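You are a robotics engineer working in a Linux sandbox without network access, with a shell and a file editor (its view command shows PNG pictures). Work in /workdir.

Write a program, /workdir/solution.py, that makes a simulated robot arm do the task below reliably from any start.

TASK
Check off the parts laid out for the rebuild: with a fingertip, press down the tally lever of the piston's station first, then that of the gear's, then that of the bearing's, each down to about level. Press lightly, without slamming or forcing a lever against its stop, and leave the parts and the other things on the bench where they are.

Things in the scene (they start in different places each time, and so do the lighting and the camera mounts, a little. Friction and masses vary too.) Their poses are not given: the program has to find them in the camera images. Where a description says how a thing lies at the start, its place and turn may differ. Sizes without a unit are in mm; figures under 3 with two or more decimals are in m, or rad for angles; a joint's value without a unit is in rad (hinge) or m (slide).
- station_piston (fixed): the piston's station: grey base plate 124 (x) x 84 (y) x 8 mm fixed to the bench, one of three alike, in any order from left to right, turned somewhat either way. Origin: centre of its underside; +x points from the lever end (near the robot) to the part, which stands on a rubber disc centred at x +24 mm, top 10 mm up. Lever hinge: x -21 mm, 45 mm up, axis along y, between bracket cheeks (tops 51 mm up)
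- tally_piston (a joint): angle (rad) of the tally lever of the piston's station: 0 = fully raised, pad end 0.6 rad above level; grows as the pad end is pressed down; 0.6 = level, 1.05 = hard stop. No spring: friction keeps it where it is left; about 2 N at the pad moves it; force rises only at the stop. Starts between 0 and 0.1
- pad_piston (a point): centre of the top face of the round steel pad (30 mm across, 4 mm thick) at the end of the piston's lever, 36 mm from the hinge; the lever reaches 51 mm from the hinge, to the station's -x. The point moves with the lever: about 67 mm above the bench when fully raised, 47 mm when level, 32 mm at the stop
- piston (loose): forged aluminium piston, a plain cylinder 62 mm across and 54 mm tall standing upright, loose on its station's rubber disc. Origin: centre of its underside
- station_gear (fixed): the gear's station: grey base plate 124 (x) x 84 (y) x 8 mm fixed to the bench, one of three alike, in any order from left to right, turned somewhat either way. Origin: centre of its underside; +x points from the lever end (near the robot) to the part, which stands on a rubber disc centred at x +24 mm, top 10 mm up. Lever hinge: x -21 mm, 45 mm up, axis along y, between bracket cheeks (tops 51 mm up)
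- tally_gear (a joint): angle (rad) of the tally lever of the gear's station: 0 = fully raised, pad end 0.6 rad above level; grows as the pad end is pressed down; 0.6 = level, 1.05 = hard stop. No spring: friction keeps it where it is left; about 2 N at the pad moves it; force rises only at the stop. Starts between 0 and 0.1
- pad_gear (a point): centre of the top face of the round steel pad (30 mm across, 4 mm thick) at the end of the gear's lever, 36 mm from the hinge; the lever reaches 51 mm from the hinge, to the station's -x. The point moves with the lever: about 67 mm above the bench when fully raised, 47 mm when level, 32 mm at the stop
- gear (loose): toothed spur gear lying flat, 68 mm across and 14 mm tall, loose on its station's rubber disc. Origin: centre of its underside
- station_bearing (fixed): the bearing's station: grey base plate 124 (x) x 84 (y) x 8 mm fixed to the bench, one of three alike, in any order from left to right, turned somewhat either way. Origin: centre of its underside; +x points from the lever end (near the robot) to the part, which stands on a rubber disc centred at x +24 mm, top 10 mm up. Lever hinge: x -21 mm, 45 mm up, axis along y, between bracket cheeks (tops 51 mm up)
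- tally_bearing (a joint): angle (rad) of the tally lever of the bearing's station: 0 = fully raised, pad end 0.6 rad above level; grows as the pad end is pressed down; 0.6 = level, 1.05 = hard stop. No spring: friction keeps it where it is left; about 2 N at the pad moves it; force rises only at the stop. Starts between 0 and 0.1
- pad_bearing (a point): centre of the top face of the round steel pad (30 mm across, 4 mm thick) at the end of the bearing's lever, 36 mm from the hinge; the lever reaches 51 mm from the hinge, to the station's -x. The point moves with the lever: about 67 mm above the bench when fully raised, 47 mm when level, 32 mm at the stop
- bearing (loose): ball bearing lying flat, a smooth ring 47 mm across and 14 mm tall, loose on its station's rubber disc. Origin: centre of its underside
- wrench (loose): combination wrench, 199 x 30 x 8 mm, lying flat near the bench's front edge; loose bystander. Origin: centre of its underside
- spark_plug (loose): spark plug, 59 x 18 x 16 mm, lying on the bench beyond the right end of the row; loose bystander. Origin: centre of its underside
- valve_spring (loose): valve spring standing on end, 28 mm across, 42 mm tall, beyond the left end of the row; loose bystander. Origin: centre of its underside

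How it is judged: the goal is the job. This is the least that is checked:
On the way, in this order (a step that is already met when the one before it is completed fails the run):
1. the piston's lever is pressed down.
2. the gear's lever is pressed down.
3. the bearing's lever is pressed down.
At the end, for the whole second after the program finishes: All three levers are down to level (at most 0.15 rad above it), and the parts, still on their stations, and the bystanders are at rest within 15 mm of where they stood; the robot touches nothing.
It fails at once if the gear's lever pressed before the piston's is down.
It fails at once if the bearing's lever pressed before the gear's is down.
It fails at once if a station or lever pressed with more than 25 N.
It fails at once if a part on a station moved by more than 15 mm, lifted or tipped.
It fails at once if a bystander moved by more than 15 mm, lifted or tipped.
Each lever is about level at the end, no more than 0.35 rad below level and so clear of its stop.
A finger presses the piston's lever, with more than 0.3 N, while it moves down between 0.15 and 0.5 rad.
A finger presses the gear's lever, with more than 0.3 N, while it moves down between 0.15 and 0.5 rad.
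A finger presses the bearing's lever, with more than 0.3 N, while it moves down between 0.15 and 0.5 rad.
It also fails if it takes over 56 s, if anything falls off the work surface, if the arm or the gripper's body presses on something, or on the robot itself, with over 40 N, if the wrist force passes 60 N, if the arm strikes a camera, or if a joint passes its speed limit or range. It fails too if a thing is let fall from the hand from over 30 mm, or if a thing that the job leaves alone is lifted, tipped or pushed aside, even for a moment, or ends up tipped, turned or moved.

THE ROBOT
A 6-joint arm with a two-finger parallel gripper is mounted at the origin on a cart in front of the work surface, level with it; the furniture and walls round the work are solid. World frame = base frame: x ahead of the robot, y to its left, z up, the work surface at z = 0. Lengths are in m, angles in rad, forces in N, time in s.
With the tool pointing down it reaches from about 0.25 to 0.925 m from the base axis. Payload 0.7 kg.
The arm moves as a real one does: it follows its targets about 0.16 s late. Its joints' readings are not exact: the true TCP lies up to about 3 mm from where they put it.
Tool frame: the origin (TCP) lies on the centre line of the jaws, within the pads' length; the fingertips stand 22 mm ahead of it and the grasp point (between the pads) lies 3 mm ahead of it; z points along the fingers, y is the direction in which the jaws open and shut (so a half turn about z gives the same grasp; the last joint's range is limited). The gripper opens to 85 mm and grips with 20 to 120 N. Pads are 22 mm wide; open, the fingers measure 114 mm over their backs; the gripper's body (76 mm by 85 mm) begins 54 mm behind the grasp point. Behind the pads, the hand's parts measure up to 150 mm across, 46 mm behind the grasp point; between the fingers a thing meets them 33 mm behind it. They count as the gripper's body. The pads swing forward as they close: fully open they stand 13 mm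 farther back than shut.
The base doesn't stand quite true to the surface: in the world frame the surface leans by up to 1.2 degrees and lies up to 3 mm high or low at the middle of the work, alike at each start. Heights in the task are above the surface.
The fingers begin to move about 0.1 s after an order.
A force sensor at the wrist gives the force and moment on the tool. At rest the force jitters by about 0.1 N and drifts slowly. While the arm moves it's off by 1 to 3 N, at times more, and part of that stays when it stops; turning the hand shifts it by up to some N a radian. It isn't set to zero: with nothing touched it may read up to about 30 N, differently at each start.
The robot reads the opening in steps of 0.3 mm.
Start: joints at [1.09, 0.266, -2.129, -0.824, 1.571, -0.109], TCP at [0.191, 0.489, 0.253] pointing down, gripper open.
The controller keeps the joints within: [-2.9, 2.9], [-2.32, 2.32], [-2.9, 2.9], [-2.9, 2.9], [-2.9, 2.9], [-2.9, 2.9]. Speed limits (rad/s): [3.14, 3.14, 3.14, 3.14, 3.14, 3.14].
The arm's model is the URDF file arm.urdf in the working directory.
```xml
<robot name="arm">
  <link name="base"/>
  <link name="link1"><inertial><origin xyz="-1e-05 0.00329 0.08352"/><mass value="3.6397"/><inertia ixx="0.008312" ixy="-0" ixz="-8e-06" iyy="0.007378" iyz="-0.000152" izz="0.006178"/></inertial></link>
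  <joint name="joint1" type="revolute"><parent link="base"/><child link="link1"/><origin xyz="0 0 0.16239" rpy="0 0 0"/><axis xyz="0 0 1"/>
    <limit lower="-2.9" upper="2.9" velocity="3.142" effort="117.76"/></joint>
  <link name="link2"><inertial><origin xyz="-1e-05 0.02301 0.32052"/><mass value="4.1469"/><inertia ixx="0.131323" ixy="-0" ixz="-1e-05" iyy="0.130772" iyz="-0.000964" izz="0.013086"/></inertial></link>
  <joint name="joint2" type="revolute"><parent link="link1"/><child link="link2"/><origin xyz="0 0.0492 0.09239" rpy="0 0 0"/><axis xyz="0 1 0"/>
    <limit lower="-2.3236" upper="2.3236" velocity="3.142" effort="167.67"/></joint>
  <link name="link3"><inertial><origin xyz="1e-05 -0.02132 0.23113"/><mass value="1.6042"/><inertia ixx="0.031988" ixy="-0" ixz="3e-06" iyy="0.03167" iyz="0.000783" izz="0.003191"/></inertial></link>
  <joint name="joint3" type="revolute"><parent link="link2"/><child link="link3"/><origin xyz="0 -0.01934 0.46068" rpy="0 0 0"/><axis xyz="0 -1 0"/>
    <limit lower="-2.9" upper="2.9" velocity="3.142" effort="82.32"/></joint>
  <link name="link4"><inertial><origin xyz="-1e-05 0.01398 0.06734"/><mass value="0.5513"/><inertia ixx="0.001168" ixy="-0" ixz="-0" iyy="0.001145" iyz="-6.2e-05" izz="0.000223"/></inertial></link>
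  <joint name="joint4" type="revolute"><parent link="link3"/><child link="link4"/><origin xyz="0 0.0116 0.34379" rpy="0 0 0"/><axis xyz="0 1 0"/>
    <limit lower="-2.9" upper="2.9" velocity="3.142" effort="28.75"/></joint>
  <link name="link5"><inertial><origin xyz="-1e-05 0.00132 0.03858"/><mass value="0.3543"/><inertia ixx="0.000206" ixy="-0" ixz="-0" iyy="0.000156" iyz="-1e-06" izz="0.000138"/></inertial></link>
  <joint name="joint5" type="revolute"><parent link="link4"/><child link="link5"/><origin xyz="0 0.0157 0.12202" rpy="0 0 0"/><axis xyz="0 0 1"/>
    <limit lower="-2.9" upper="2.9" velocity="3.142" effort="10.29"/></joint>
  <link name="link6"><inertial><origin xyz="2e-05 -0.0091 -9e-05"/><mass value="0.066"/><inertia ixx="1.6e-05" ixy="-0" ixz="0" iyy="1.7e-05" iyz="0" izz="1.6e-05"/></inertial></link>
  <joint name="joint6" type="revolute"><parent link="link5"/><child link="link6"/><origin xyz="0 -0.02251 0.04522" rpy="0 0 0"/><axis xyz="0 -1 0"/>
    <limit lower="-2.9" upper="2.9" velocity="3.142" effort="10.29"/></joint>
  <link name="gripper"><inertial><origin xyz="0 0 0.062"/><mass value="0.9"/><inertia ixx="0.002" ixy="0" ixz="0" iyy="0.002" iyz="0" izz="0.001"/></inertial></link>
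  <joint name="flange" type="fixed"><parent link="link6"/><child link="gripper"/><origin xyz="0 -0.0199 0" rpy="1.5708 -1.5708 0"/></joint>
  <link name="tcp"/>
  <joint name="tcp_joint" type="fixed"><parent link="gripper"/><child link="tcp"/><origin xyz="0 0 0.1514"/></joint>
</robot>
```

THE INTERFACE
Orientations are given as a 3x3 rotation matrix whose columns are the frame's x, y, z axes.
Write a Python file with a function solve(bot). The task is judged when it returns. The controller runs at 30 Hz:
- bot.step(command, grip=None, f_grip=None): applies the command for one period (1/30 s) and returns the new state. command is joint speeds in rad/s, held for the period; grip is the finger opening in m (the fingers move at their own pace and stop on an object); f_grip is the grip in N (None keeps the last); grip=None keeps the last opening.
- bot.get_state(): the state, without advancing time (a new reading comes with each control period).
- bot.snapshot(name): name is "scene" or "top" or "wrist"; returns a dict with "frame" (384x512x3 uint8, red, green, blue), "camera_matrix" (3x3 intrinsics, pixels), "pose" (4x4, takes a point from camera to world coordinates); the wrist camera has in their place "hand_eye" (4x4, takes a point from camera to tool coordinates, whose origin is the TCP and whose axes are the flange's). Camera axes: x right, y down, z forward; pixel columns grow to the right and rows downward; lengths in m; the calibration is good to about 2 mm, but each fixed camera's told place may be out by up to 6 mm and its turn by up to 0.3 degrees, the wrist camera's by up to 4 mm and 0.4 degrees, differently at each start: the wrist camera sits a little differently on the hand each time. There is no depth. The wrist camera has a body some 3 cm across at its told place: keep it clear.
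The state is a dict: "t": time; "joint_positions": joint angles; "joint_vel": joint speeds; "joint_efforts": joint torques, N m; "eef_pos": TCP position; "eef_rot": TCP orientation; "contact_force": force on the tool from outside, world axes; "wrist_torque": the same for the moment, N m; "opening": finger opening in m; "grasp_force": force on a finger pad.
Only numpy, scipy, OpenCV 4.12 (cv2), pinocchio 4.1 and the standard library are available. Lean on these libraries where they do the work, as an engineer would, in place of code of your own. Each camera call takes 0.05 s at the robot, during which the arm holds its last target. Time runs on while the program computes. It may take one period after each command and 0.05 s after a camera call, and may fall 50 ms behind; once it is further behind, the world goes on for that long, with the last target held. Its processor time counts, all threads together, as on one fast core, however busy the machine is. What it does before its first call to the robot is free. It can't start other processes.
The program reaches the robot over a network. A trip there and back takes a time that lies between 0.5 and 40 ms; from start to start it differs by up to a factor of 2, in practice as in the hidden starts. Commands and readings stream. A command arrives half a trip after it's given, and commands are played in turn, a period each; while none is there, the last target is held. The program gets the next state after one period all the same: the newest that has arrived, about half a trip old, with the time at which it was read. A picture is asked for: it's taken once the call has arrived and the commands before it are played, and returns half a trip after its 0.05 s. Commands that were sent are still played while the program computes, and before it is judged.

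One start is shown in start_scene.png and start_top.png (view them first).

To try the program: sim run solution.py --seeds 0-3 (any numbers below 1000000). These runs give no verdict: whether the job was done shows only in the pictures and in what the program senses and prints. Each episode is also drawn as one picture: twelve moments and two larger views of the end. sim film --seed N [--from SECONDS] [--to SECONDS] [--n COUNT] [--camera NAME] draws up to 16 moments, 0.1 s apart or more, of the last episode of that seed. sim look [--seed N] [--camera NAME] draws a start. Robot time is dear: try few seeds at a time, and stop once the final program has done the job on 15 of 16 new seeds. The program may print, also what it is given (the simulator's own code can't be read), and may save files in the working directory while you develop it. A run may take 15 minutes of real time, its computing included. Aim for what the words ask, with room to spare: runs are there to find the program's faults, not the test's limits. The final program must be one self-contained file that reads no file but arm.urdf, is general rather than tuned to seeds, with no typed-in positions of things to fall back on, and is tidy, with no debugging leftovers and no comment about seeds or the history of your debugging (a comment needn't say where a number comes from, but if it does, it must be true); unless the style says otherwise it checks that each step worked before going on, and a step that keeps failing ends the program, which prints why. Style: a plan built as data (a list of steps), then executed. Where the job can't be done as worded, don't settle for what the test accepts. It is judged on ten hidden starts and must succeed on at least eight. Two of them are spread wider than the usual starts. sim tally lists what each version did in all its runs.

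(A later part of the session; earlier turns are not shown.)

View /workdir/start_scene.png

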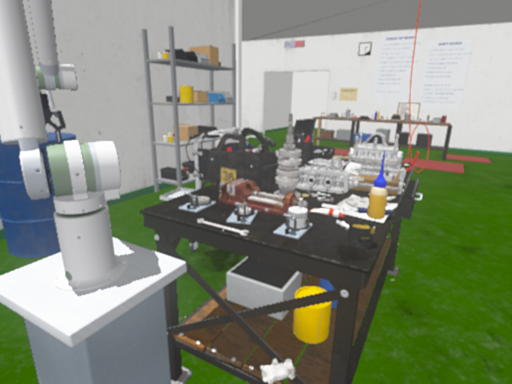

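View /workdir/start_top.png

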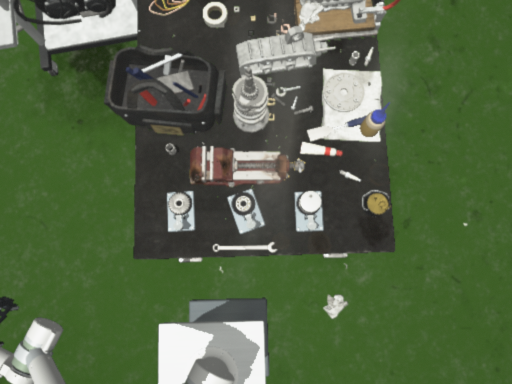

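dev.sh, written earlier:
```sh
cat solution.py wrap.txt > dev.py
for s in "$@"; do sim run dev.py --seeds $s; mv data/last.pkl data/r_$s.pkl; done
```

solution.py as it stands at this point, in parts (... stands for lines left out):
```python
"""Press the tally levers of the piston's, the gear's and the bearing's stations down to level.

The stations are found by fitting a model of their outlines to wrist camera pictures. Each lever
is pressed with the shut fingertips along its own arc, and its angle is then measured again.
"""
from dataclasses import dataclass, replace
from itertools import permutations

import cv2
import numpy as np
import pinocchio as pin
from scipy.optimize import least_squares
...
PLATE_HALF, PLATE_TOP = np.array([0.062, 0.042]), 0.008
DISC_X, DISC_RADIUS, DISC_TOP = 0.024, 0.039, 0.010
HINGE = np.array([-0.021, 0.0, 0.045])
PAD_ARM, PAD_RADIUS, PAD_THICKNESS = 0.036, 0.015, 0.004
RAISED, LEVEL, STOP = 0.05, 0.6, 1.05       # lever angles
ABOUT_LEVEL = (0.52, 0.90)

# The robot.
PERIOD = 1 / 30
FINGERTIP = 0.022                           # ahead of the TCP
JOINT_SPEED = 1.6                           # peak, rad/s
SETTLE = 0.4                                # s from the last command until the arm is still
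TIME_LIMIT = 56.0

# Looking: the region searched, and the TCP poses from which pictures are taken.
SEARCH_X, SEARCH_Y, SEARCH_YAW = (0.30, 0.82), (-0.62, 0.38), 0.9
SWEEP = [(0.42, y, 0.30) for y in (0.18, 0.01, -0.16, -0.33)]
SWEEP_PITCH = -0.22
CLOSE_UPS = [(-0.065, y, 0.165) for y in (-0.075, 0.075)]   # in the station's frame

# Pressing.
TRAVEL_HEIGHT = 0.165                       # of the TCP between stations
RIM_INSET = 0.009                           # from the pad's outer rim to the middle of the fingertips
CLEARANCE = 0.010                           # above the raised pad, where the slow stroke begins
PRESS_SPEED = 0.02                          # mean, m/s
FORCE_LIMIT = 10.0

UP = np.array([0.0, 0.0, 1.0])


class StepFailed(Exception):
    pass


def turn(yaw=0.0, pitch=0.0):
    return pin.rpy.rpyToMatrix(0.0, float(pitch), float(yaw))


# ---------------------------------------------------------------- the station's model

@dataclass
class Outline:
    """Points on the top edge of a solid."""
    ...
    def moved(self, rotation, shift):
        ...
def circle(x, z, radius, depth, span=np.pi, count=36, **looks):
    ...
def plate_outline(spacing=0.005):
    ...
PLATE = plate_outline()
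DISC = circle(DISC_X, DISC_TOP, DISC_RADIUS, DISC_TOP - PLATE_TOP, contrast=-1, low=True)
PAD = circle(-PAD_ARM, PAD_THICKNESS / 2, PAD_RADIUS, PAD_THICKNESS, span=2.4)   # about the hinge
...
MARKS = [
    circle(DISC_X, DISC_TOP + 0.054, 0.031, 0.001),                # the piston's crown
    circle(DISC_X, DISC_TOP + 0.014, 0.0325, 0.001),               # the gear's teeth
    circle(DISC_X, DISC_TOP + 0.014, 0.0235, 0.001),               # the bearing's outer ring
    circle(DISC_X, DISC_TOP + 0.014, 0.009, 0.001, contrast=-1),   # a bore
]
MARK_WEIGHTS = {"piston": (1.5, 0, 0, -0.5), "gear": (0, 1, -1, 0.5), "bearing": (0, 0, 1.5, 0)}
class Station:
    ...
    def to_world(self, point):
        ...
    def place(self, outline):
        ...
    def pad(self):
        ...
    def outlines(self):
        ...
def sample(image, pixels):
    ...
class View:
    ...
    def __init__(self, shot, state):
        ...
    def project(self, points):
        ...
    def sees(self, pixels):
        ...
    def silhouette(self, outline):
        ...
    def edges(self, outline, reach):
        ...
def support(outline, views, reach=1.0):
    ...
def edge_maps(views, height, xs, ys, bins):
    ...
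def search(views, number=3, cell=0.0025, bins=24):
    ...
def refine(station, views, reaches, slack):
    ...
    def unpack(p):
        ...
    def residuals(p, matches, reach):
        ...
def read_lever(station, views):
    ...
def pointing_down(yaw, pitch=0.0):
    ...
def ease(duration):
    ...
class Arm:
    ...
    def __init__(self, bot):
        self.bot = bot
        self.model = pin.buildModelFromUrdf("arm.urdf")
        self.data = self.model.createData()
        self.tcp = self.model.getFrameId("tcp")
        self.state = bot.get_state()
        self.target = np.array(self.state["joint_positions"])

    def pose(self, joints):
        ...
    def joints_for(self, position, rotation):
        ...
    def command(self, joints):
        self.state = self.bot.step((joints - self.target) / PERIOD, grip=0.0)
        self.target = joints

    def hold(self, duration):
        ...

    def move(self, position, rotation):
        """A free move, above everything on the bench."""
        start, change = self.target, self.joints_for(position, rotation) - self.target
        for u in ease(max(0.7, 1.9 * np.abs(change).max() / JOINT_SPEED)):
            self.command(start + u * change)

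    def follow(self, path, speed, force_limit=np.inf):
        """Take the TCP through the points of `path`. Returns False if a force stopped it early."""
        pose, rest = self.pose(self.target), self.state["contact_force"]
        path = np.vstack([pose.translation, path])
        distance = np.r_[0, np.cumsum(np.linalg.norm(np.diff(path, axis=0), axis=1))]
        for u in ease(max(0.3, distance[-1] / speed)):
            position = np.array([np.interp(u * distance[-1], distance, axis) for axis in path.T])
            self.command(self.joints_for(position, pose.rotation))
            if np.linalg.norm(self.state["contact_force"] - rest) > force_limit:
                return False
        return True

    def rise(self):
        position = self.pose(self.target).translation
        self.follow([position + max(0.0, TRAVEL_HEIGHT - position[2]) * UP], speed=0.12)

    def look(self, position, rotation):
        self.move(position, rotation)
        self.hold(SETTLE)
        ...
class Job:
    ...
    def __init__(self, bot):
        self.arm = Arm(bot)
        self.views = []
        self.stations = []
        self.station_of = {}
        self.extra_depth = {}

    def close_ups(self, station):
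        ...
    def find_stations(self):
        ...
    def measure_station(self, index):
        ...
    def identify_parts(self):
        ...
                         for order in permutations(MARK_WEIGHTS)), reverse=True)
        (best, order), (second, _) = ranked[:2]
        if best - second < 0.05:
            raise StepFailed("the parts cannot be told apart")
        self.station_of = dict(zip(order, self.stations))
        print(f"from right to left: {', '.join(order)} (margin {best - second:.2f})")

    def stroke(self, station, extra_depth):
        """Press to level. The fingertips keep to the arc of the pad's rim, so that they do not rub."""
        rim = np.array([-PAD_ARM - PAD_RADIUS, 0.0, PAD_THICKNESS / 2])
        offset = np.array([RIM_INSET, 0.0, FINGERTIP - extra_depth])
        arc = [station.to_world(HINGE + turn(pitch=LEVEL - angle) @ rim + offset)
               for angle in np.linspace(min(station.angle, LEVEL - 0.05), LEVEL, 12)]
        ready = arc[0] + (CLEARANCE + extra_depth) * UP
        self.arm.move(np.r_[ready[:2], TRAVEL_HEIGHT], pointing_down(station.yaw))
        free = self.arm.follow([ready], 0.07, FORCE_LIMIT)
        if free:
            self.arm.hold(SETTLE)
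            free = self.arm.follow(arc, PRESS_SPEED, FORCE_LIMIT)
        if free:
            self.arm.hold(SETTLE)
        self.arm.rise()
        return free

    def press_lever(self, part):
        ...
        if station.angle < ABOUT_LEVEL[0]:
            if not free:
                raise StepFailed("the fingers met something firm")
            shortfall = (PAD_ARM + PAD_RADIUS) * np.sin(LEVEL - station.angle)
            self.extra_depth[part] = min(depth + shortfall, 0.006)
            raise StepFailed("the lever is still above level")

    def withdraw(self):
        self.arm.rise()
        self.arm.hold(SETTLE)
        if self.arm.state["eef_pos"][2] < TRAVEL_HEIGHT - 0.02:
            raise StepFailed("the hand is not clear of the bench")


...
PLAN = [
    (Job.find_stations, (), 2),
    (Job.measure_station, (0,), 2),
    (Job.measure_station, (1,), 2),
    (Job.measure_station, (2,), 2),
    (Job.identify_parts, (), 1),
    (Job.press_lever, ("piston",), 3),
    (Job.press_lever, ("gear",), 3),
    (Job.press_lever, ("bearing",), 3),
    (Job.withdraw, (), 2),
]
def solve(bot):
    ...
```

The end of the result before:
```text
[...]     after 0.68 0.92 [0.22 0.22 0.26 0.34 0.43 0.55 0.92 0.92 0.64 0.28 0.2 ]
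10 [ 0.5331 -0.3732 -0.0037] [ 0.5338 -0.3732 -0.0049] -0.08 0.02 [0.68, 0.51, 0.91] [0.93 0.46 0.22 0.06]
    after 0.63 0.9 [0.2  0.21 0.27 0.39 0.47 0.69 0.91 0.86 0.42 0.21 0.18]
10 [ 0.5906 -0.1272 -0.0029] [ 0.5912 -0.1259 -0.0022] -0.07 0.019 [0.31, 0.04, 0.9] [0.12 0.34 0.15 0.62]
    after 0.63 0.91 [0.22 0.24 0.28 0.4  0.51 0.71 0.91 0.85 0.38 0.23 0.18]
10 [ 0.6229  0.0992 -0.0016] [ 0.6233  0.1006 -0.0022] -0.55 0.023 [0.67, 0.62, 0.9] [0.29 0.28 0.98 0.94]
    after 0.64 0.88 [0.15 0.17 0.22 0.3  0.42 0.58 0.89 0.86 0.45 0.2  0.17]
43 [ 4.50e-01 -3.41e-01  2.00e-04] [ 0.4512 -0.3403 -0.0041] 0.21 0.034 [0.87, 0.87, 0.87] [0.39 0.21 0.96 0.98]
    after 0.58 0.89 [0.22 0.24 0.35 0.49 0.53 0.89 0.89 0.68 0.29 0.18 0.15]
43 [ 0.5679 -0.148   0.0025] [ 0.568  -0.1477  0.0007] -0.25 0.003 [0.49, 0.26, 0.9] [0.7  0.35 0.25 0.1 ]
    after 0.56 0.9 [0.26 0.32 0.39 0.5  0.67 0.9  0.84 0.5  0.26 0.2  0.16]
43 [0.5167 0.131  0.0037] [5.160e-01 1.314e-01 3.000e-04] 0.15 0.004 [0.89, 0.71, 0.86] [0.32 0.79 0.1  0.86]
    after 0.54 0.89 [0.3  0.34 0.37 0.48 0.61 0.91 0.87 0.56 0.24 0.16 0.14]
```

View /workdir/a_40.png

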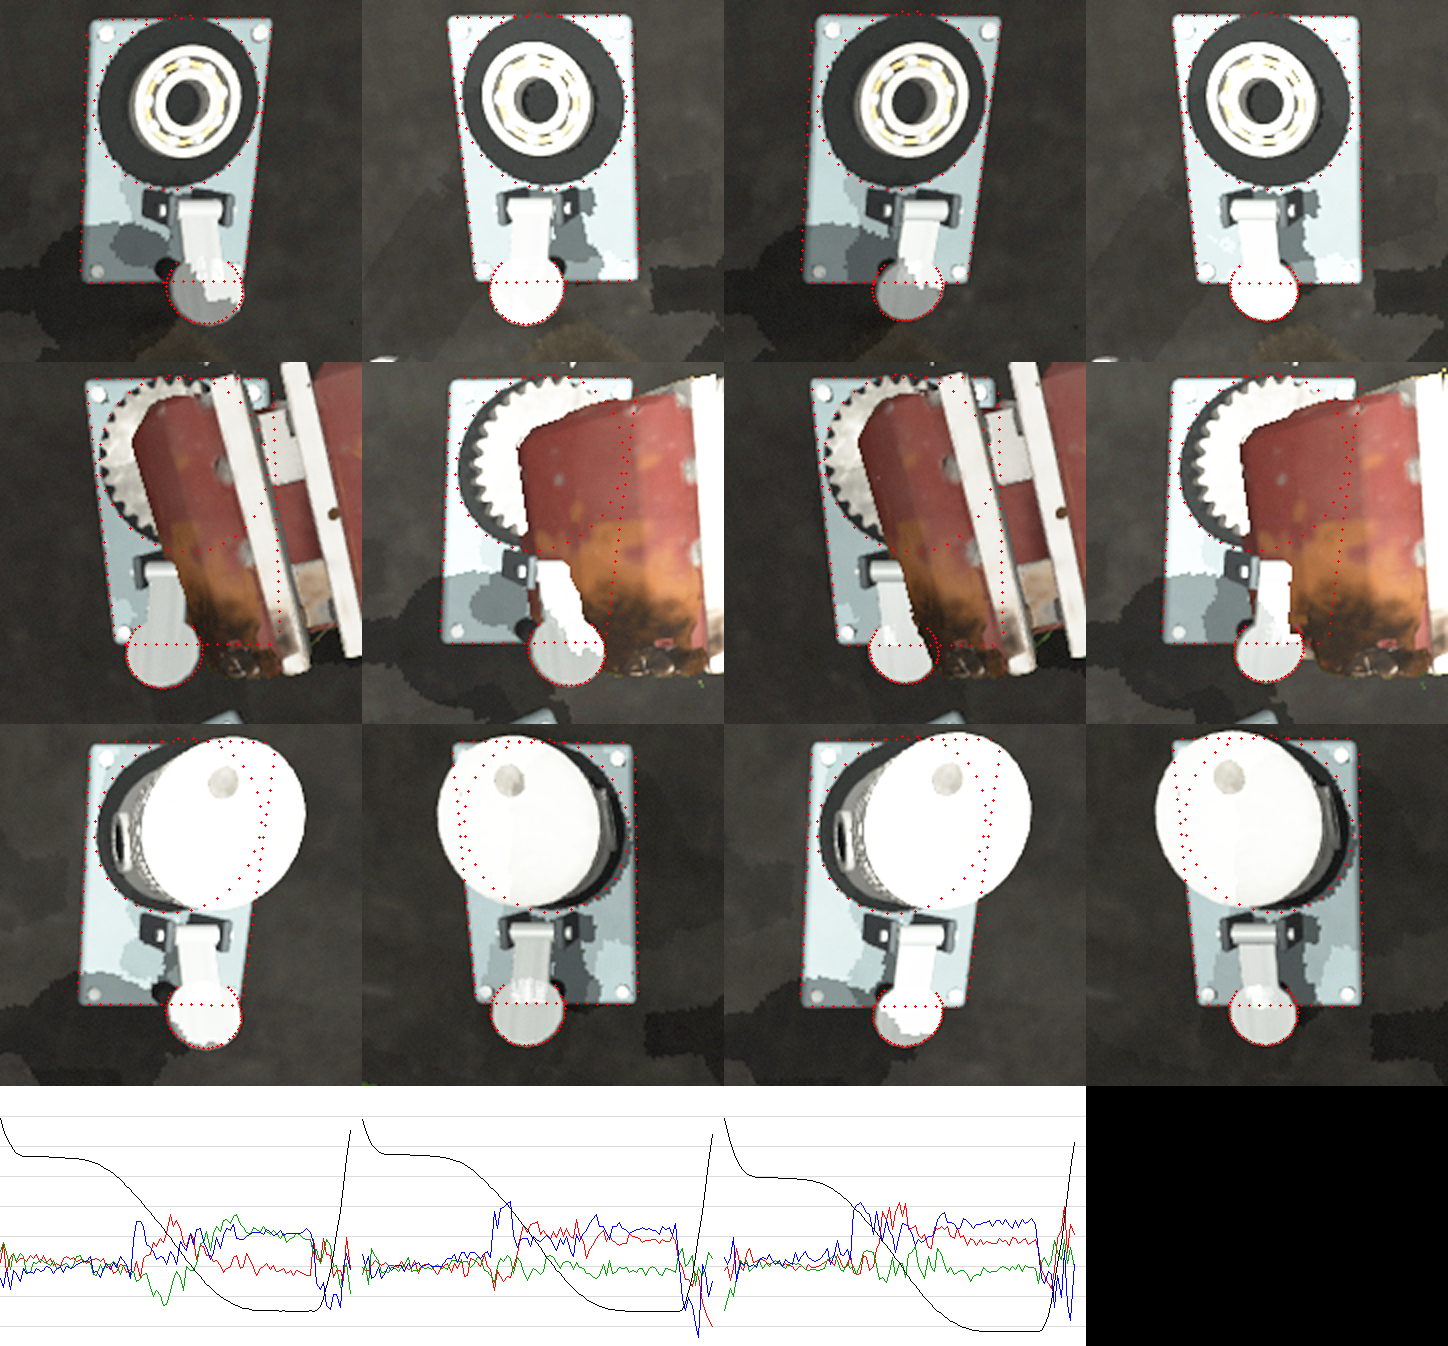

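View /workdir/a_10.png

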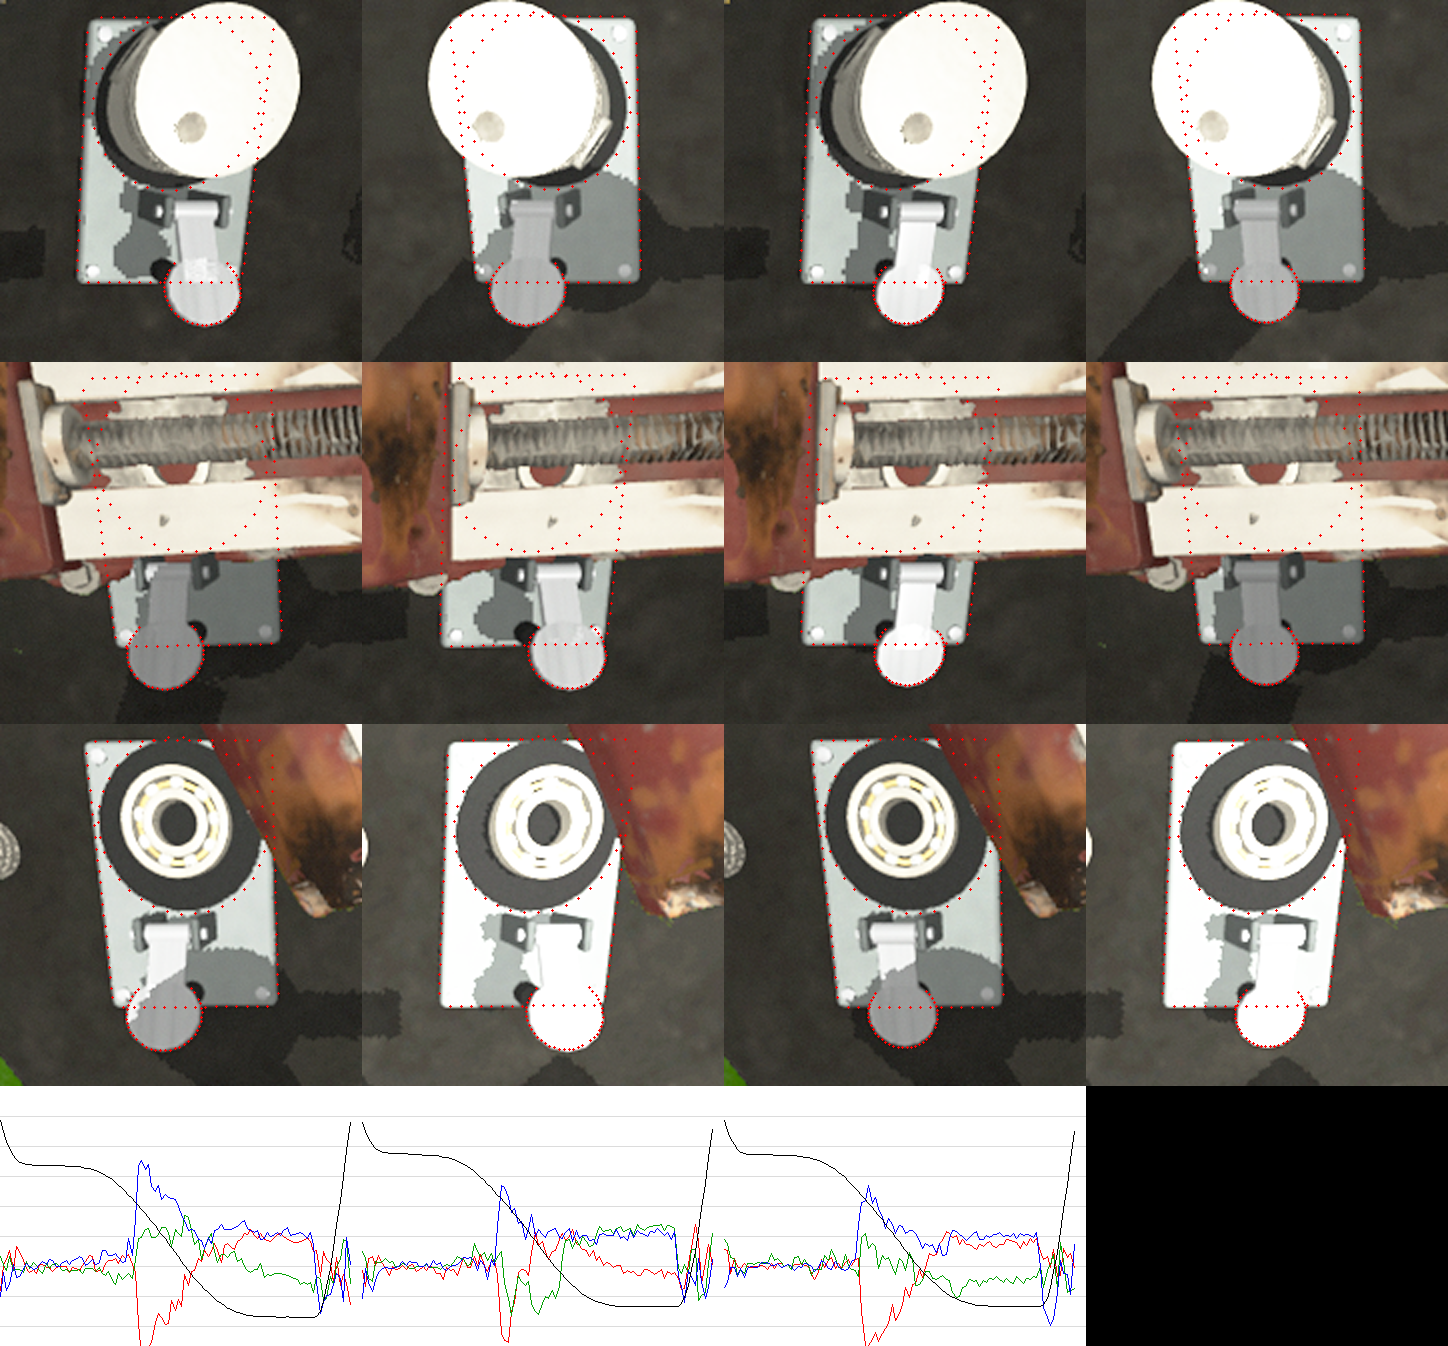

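```bash
cd /workdir; python - <<'E'
s=open('solution.py').read()
def rep(a,b):
    global s
    assert s.count(a)==1,a
    s=s.replace(a,b)
def between(a,b,new):
    global s
    i=s.index(a); j=s.index(b,i); s=s[:i]+new+s[j:]
rep("TIME_LIMIT = 56.0\n","")
between("RIM_INSET =","\nUP =",'''RIM_INSET = (0.011, 0.008)                  # pad's outer rim to middle of fingertips, at start and end
LEAD_IN = 0.25                              # rad of the lever's arc travelled before reaching the pad
PRESS_SPEED = 0.018                         # mean, m/s
MAX_DEPTH_TRIM = 0.005
TOUCH_FORCE, FORCE_LIMIT = 0.5, 10.0
''')
between("    def follow(self","    def rise",'''    def follow(self, path, speed, force_limit=np.inf):
        """Take the TCP through the points of `path`. Returns the changes in force along the way."""
        pose, rest, forces = self.pose(self.target), np.mean(self.recent_forces, axis=0), []
        path = np.vstack([pose.translation, path])
        distance = np.r_[0, np.cumsum(np.linalg.norm(np.diff(path, axis=0), axis=1))]
        for u in ease(max(0.3, distance[-1] / speed)):
            position = np.array([np.interp(u * distance[-1], distance, axis) for axis in path.T])
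            self.command(self.joints_for(position, pose.rotation))
            forces.append(self.state["contact_force"] - rest)
            if np.linalg.norm(forces[-1]) > force_limit:
                raise Blocked
        return np.array(forces)

''')
rep('''        self.target = np.array(self.state["joint_positions"])
''','''        self.target = np.array(self.state["joint_positions"])
        self.recent_forces = deque([self.state["contact_force"]], maxlen=5)
''')
rep('''        self.target = joints
''','''        self.target = joints
        self.recent_forces.append(self.state["contact_force"])
''')
rep("from dataclasses","from collections import deque\nfrom dataclasses")
rep('''class StepFailed(Exception):
    pass
''','''class StepFailed(Exception):
    """A step's check did not hold."""


class Blocked(Exception):
    """A guarded move met more force than it allows."""
''')
rep("self.extra_depth = {}","self.depth_trim = 0.0   # makes up for the height error of the camera's mount")
between("    def stroke(","    def withdraw",'''    def stroke(self, station):
        """Press to level and rise again. Returns whether the lever was felt on the way down.

        The fingertips keep to the arc of the pad's rim, gaining on it a little,
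        so that their friction helps the lever round and cannot jam it.
        """
        rim = np.array([-PAD_ARM - PAD_RADIUS, 0.0, PAD_THICKNESS / 2])
        arc = [station.to_world(HINGE + turn(pitch=LEVEL - angle) @ rim + [inset, 0, FINGERTIP - self.depth_trim])
               for angle, inset in zip(np.linspace(station.angle - LEAD_IN, LEVEL, 16), np.linspace(*RIM_INSET, 16))]
        self.arm.move(np.r_[arc[0][:2], TRAVEL_HEIGHT], pointing_down(station.yaw))
        try:
            self.arm.follow(arc[:1], 0.07, FORCE_LIMIT)
            self.arm.hold(SETTLE)
            forces = self.arm.follow(arc[1:], PRESS_SPEED, FORCE_LIMIT)
            self.arm.hold(SETTLE)
            felt = np.median(forces[len(forces) // 2:, 2]) > TOUCH_FORCE
        except Blocked:
            print("the fingers met something firm and drew back")
            felt = False
        self.arm.rise()
        return felt

    def press_lever(self, part):
        station = self.station_of[part]
        felt = station.angle < ABOUT_LEVEL[0] and self.stroke(station)
        station, seen = read_lever(station, self.close_ups(station))
        if seen < 0.55:
            if not felt:
                raise StepFailed("the pad was neither seen nor felt")
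            print(f"{part}: lever felt down to level, but its pad is out of sight")
            return
        print(f"{part}: lever at {station.angle:.2f} rad (level is {LEVEL}), {'felt' if felt else 'not felt'}")
        self.station_of[part] = station
        shortfall = PAD_ARM * (LEVEL - station.angle)
        if felt:
            self.depth_trim = np.clip(self.depth_trim + shortfall, -MAX_DEPTH_TRIM, MAX_DEPTH_TRIM)
        if not ABOUT_LEVEL[0] <= station.angle <= ABOUT_LEVEL[1]:
            raise StepFailed(f"the lever is too far {'above' if shortfall > 0 else 'below'} level")

''')
open('solution.py','w').write(s)
E
for s in $(seq 100 179); do p=$(sim look --seed $s --camera top | awk '{print $2}'); mv $p data/top_$s.png; done; python -c "
import cv2,numpy as np
ims=[cv2.putText(cv2.imread(f'data/top_{s}.png')[125:275,105:410].copy(),str(s),(2,145),0,.5,(0,255,255)) for s in range(100,180)]
for k in (0,1): cv2.imwrite(f'm{k}.png',np.vstack([np.hstack(ims[i:i+5]) for i in range(40*k,40*k+40,5)]))"
```

View /workdir/m0.png

View /workdir/m1.png

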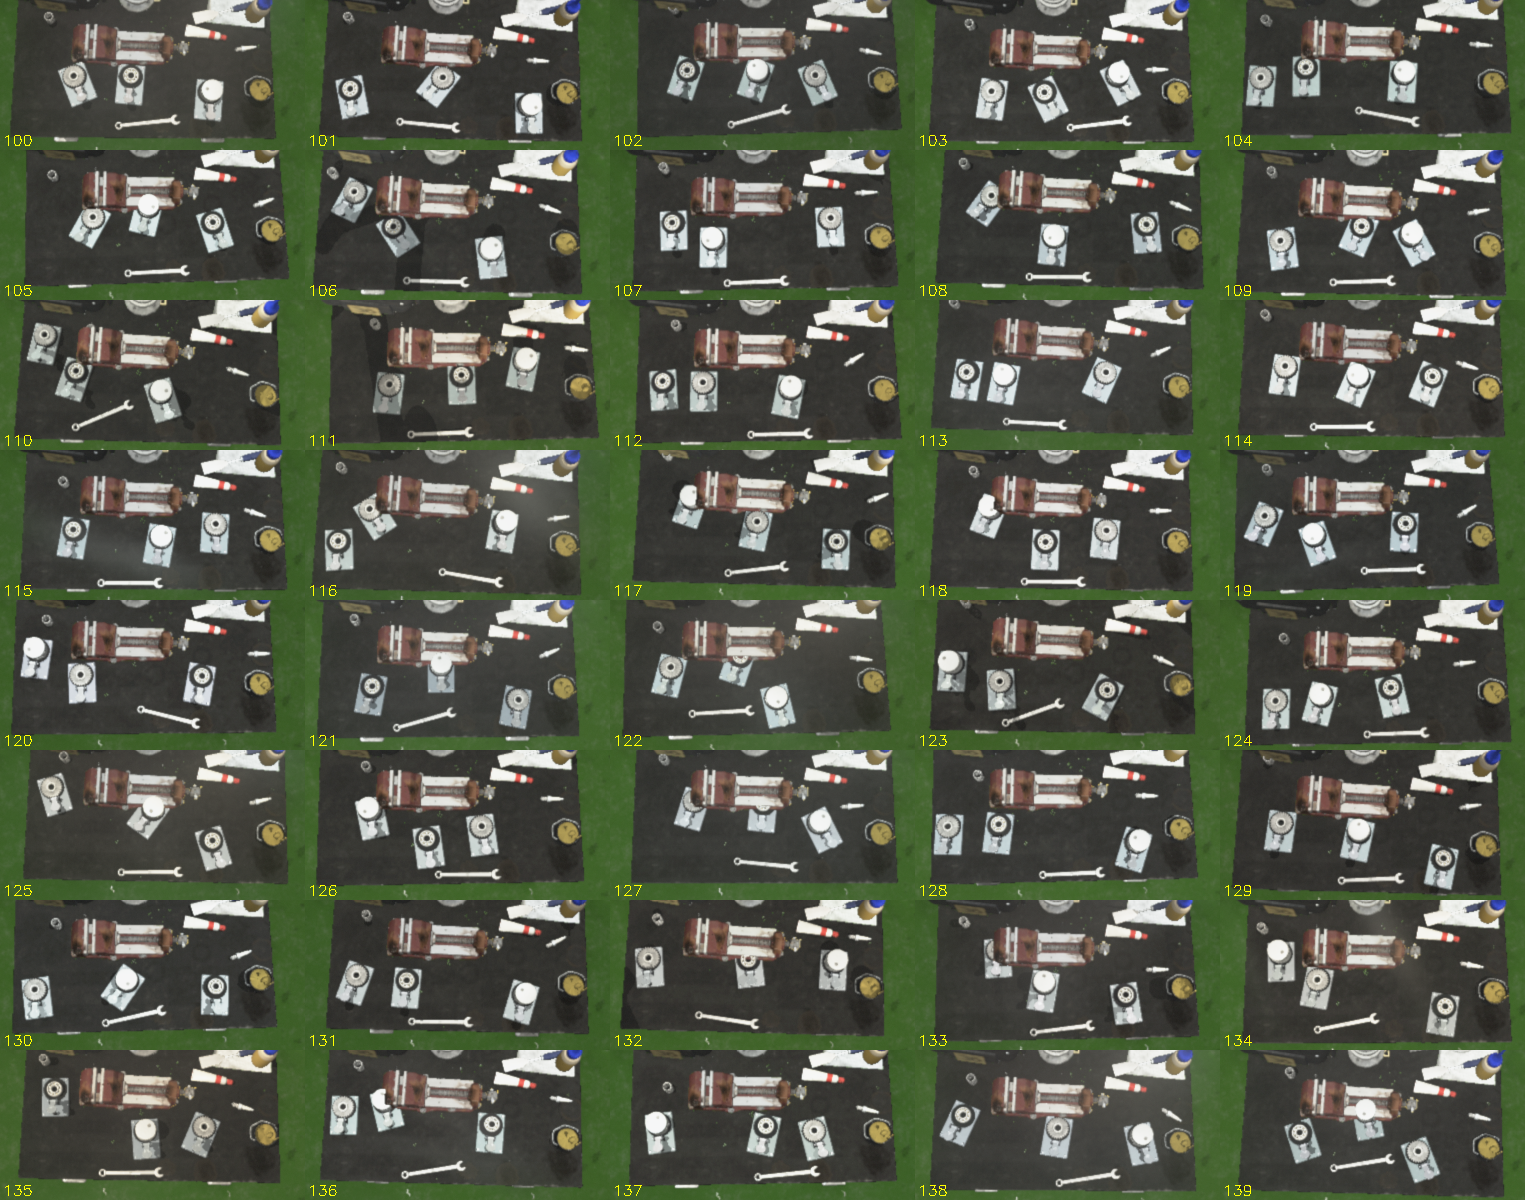

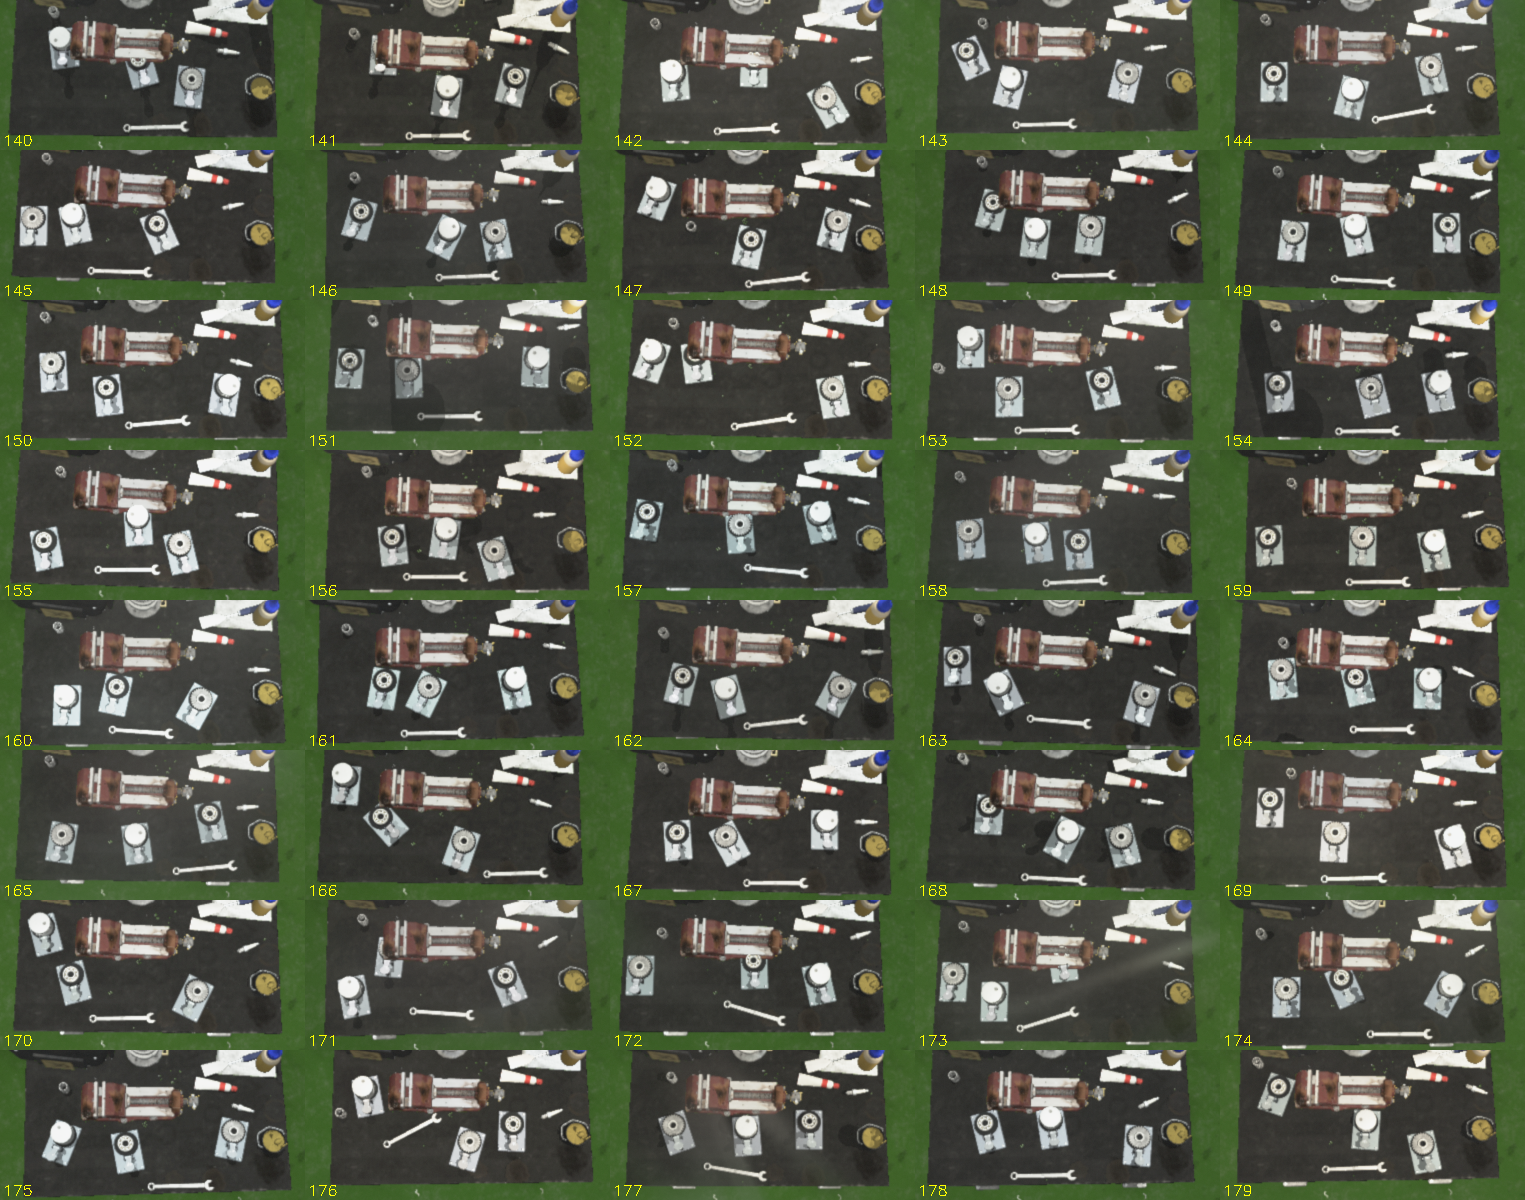

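```bash
cd /workdir; bash dev.sh 141 127 173 140; python t2.py 141 127 173 140
```

View /workdir/a_141.png

View /workdir/a_127.png

```text
seed 141: ran (37.96 s, 0.38 s of it while the program computed)
  peaks (forces smoothed over 0.04 s; joint_speed as a share of its limit): {'wrist_N': 2.93, 'joint_speed': 0.47}
  printed:
    from right to left: bearing, piston, gear (margin 0.98)
    piston: lever at 0.53 rad (level is 0.6), felt
    gear: lever at 0.57 rad (level is 0.6), felt
    bearing: lever at 0.62 rad (level is 0.6), felt
    done
seed 141 drawn, picture: /workdir/pics/film_12_141.png
1 run
seed 127: ran (40.88 s, 0.4 s of it while the program computed)
  peaks (forces smoothed over 0.04 s; joint_speed as a share of its limit): {'wrist_N': 2.23, 'joint_speed': 0.48}
  printed:
    from right to left: piston, bearing, gear (margin 1.44)
    piston: lever at 0.62 rad (level is 0.6), felt
    gear: lever at 0.60 rad (level is 0.6), felt
    bearing: lever at 0.57 rad (level is 0.6), felt
    done
seed 127 drawn, picture: /workdir/pics/film_13_127.png
1 run
seed 173: ran (38.57 s, 0.46 s of it while the program computed)
  peaks (forces smoothed over 0.04 s; joint_speed as a share of its limit): {'wrist_N': 2.23, 'joint_speed': 0.47}
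  printed:
    from right to left: bearing, piston, gear (margin 1.62)
    piston: lever at 0.56 rad (level is 0.6), felt
    gear: lever at 0.59 rad (level is 0.6), felt
    bearing: lever at 0.59 rad (level is 0.6), felt
    done
seed 173 drawn, picture: /workdir/pics/film_14_173.png
1 run
seed 140: ran (38.02 s, 0.31 s of it while the program computed)
  peaks (forces smoothed over 0.04 s; joint_speed as a share of its limit): {'wrist_N': 2.89, 'joint_speed': 0.47}
  printed:
    from right to left: gear, bearing, piston (margin 1.48)
    piston: lever at 0.55 rad (level is 0.6), felt
    gear: lever at 0.60 rad (level is 0.6), felt
    bearing: lever at 0.56 rad (level is 0.6), felt
    done
seed 140 drawn, picture: /workdir/pics/film_15_140.png
1 run
141 [ 5.193e-01 -3.692e-01  5.000e-04] [ 0.521  -0.3679 -0.0026] -0.26 0.026 [0.88, 0.91, 0.9] [0.43 0.21 0.91 0.89]
    after 0.62 0.91 [0.19 0.18 0.23 0.37 0.46 0.7  0.92 0.88 0.45 0.22 0.17]
141 [ 0.4837 -0.1655  0.004 ] [ 0.4854 -0.1652  0.0019] -0.14 0.041 [0.67, 0.47, 0.97] [0.9  0.55 0.21 0.04]
    after 0.53 0.97 [0.24 0.31 0.42 0.54 0.84 0.97 0.96 0.6  0.34 0.24 0.21]
141 [0.6147 0.0285 0.003 ] [0.6145 0.0296 0.0026] -0.06 -0.0 [0.45, 0.17, 0.96] [0.12 0.23 0.09 0.05]
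    after 0.57 0.96 [0.24 0.27 0.34 0.42 0.63 0.94 0.95 0.81 0.39 0.23 0.21]
127 [ 0.5063 -0.3483 -0.0037] [ 0.5058 -0.3492 -0.0048] 0.43 0.059 [0.69, 0.52, 0.93] [0.9  0.5  0.24 0.03]
    after 0.62 0.9 [0.25 0.24 0.28 0.38 0.48 0.68 0.92 0.87 0.43 0.23 0.2 ]
127 [ 0.5639 -0.1654 -0.0009] [ 0.5645 -0.1659 -0.0016] -0.1 0.041 [0.45, 0.41, 0.91] [0.34 0.28 0.61 0.15]
    after 0.57 0.91 [0.21 0.23 0.31 0.42 0.56 0.85 0.91 0.71 0.33 0.2  0.17]
127 [5.756e-01 5.210e-02 1.000e-04] [ 0.5751  0.0519 -0.0015] -0.3 0.064 [0.62, 0.54, 0.89] [0.24 0.5  0.17 0.45]
    after 0.6 0.89 [0.2  0.22 0.28 0.37 0.5  0.85 0.89 0.76 0.33 0.17 0.15]
173 [ 0.5905 -0.1695  0.0048] [ 5.919e-01 -1.684e-01 -2.000e-04] 0.12 0.038 [0.34, 0.06, 0.89] [0.1  0.19 0.39 0.63]
    after 0.59 0.91 [0.25 0.25 0.35 0.45 0.56 0.9  0.91 0.79 0.37 0.2  0.17]
173 [0.4671 0.0458 0.0042] [0.4668 0.0455 0.0017] -0.01 0.014 [0.69, 0.37, 0.91] [0.85 0.48 0.25 0.06]
    after 0.56 0.92 [0.26 0.3  0.36 0.44 0.67 0.91 0.91 0.65 0.29 0.18 0.17]
173 [0.5293 0.1751 0.0031] [5.283e-01 1.758e-01 3.000e-04] -0.04 -0.027 [0.87, 0.68, 0.88] [0.26 0.84 0.06 0.96]
    after 0.59 0.89 [0.19 0.23 0.3  0.4  0.52 0.82 0.9  0.74 0.31 0.18 0.15]
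140 [ 0.4949 -0.3114  0.0019] [ 0.4957 -0.311  -0.0028] -0.13 -0.019 [0.88, 0.74, 0.91] [0.35 0.8  0.1  0.86]
    after 0.6 0.88 [0.18 0.19 0.25 0.43 0.47 0.81 0.89 0.84 0.32 0.2  0.16]
140 [ 0.5578 -0.1604  0.0034] [ 5.582e-01 -1.604e-01  4.000e-04] 0.27 0.051 [0.5, 0.42, 0.93] [0.32 0.31 0.53 0.52]
    after 0.56 0.93 [0.23 0.28 0.37 0.46 0.65 0.9  0.93 0.67 0.32 0.2  0.19]
140 [0.6153 0.0785 0.0033] [0.6142 0.0789 0.0018] 0.14 0.005 [0.51, 0.35, 0.96] [0.93 0.44 0.29 0.08]
    after 0.55 0.98 [0.24 0.31 0.4  0.51 0.76 0.97 0.97 0.68 0.35 0.23 0.21]
```

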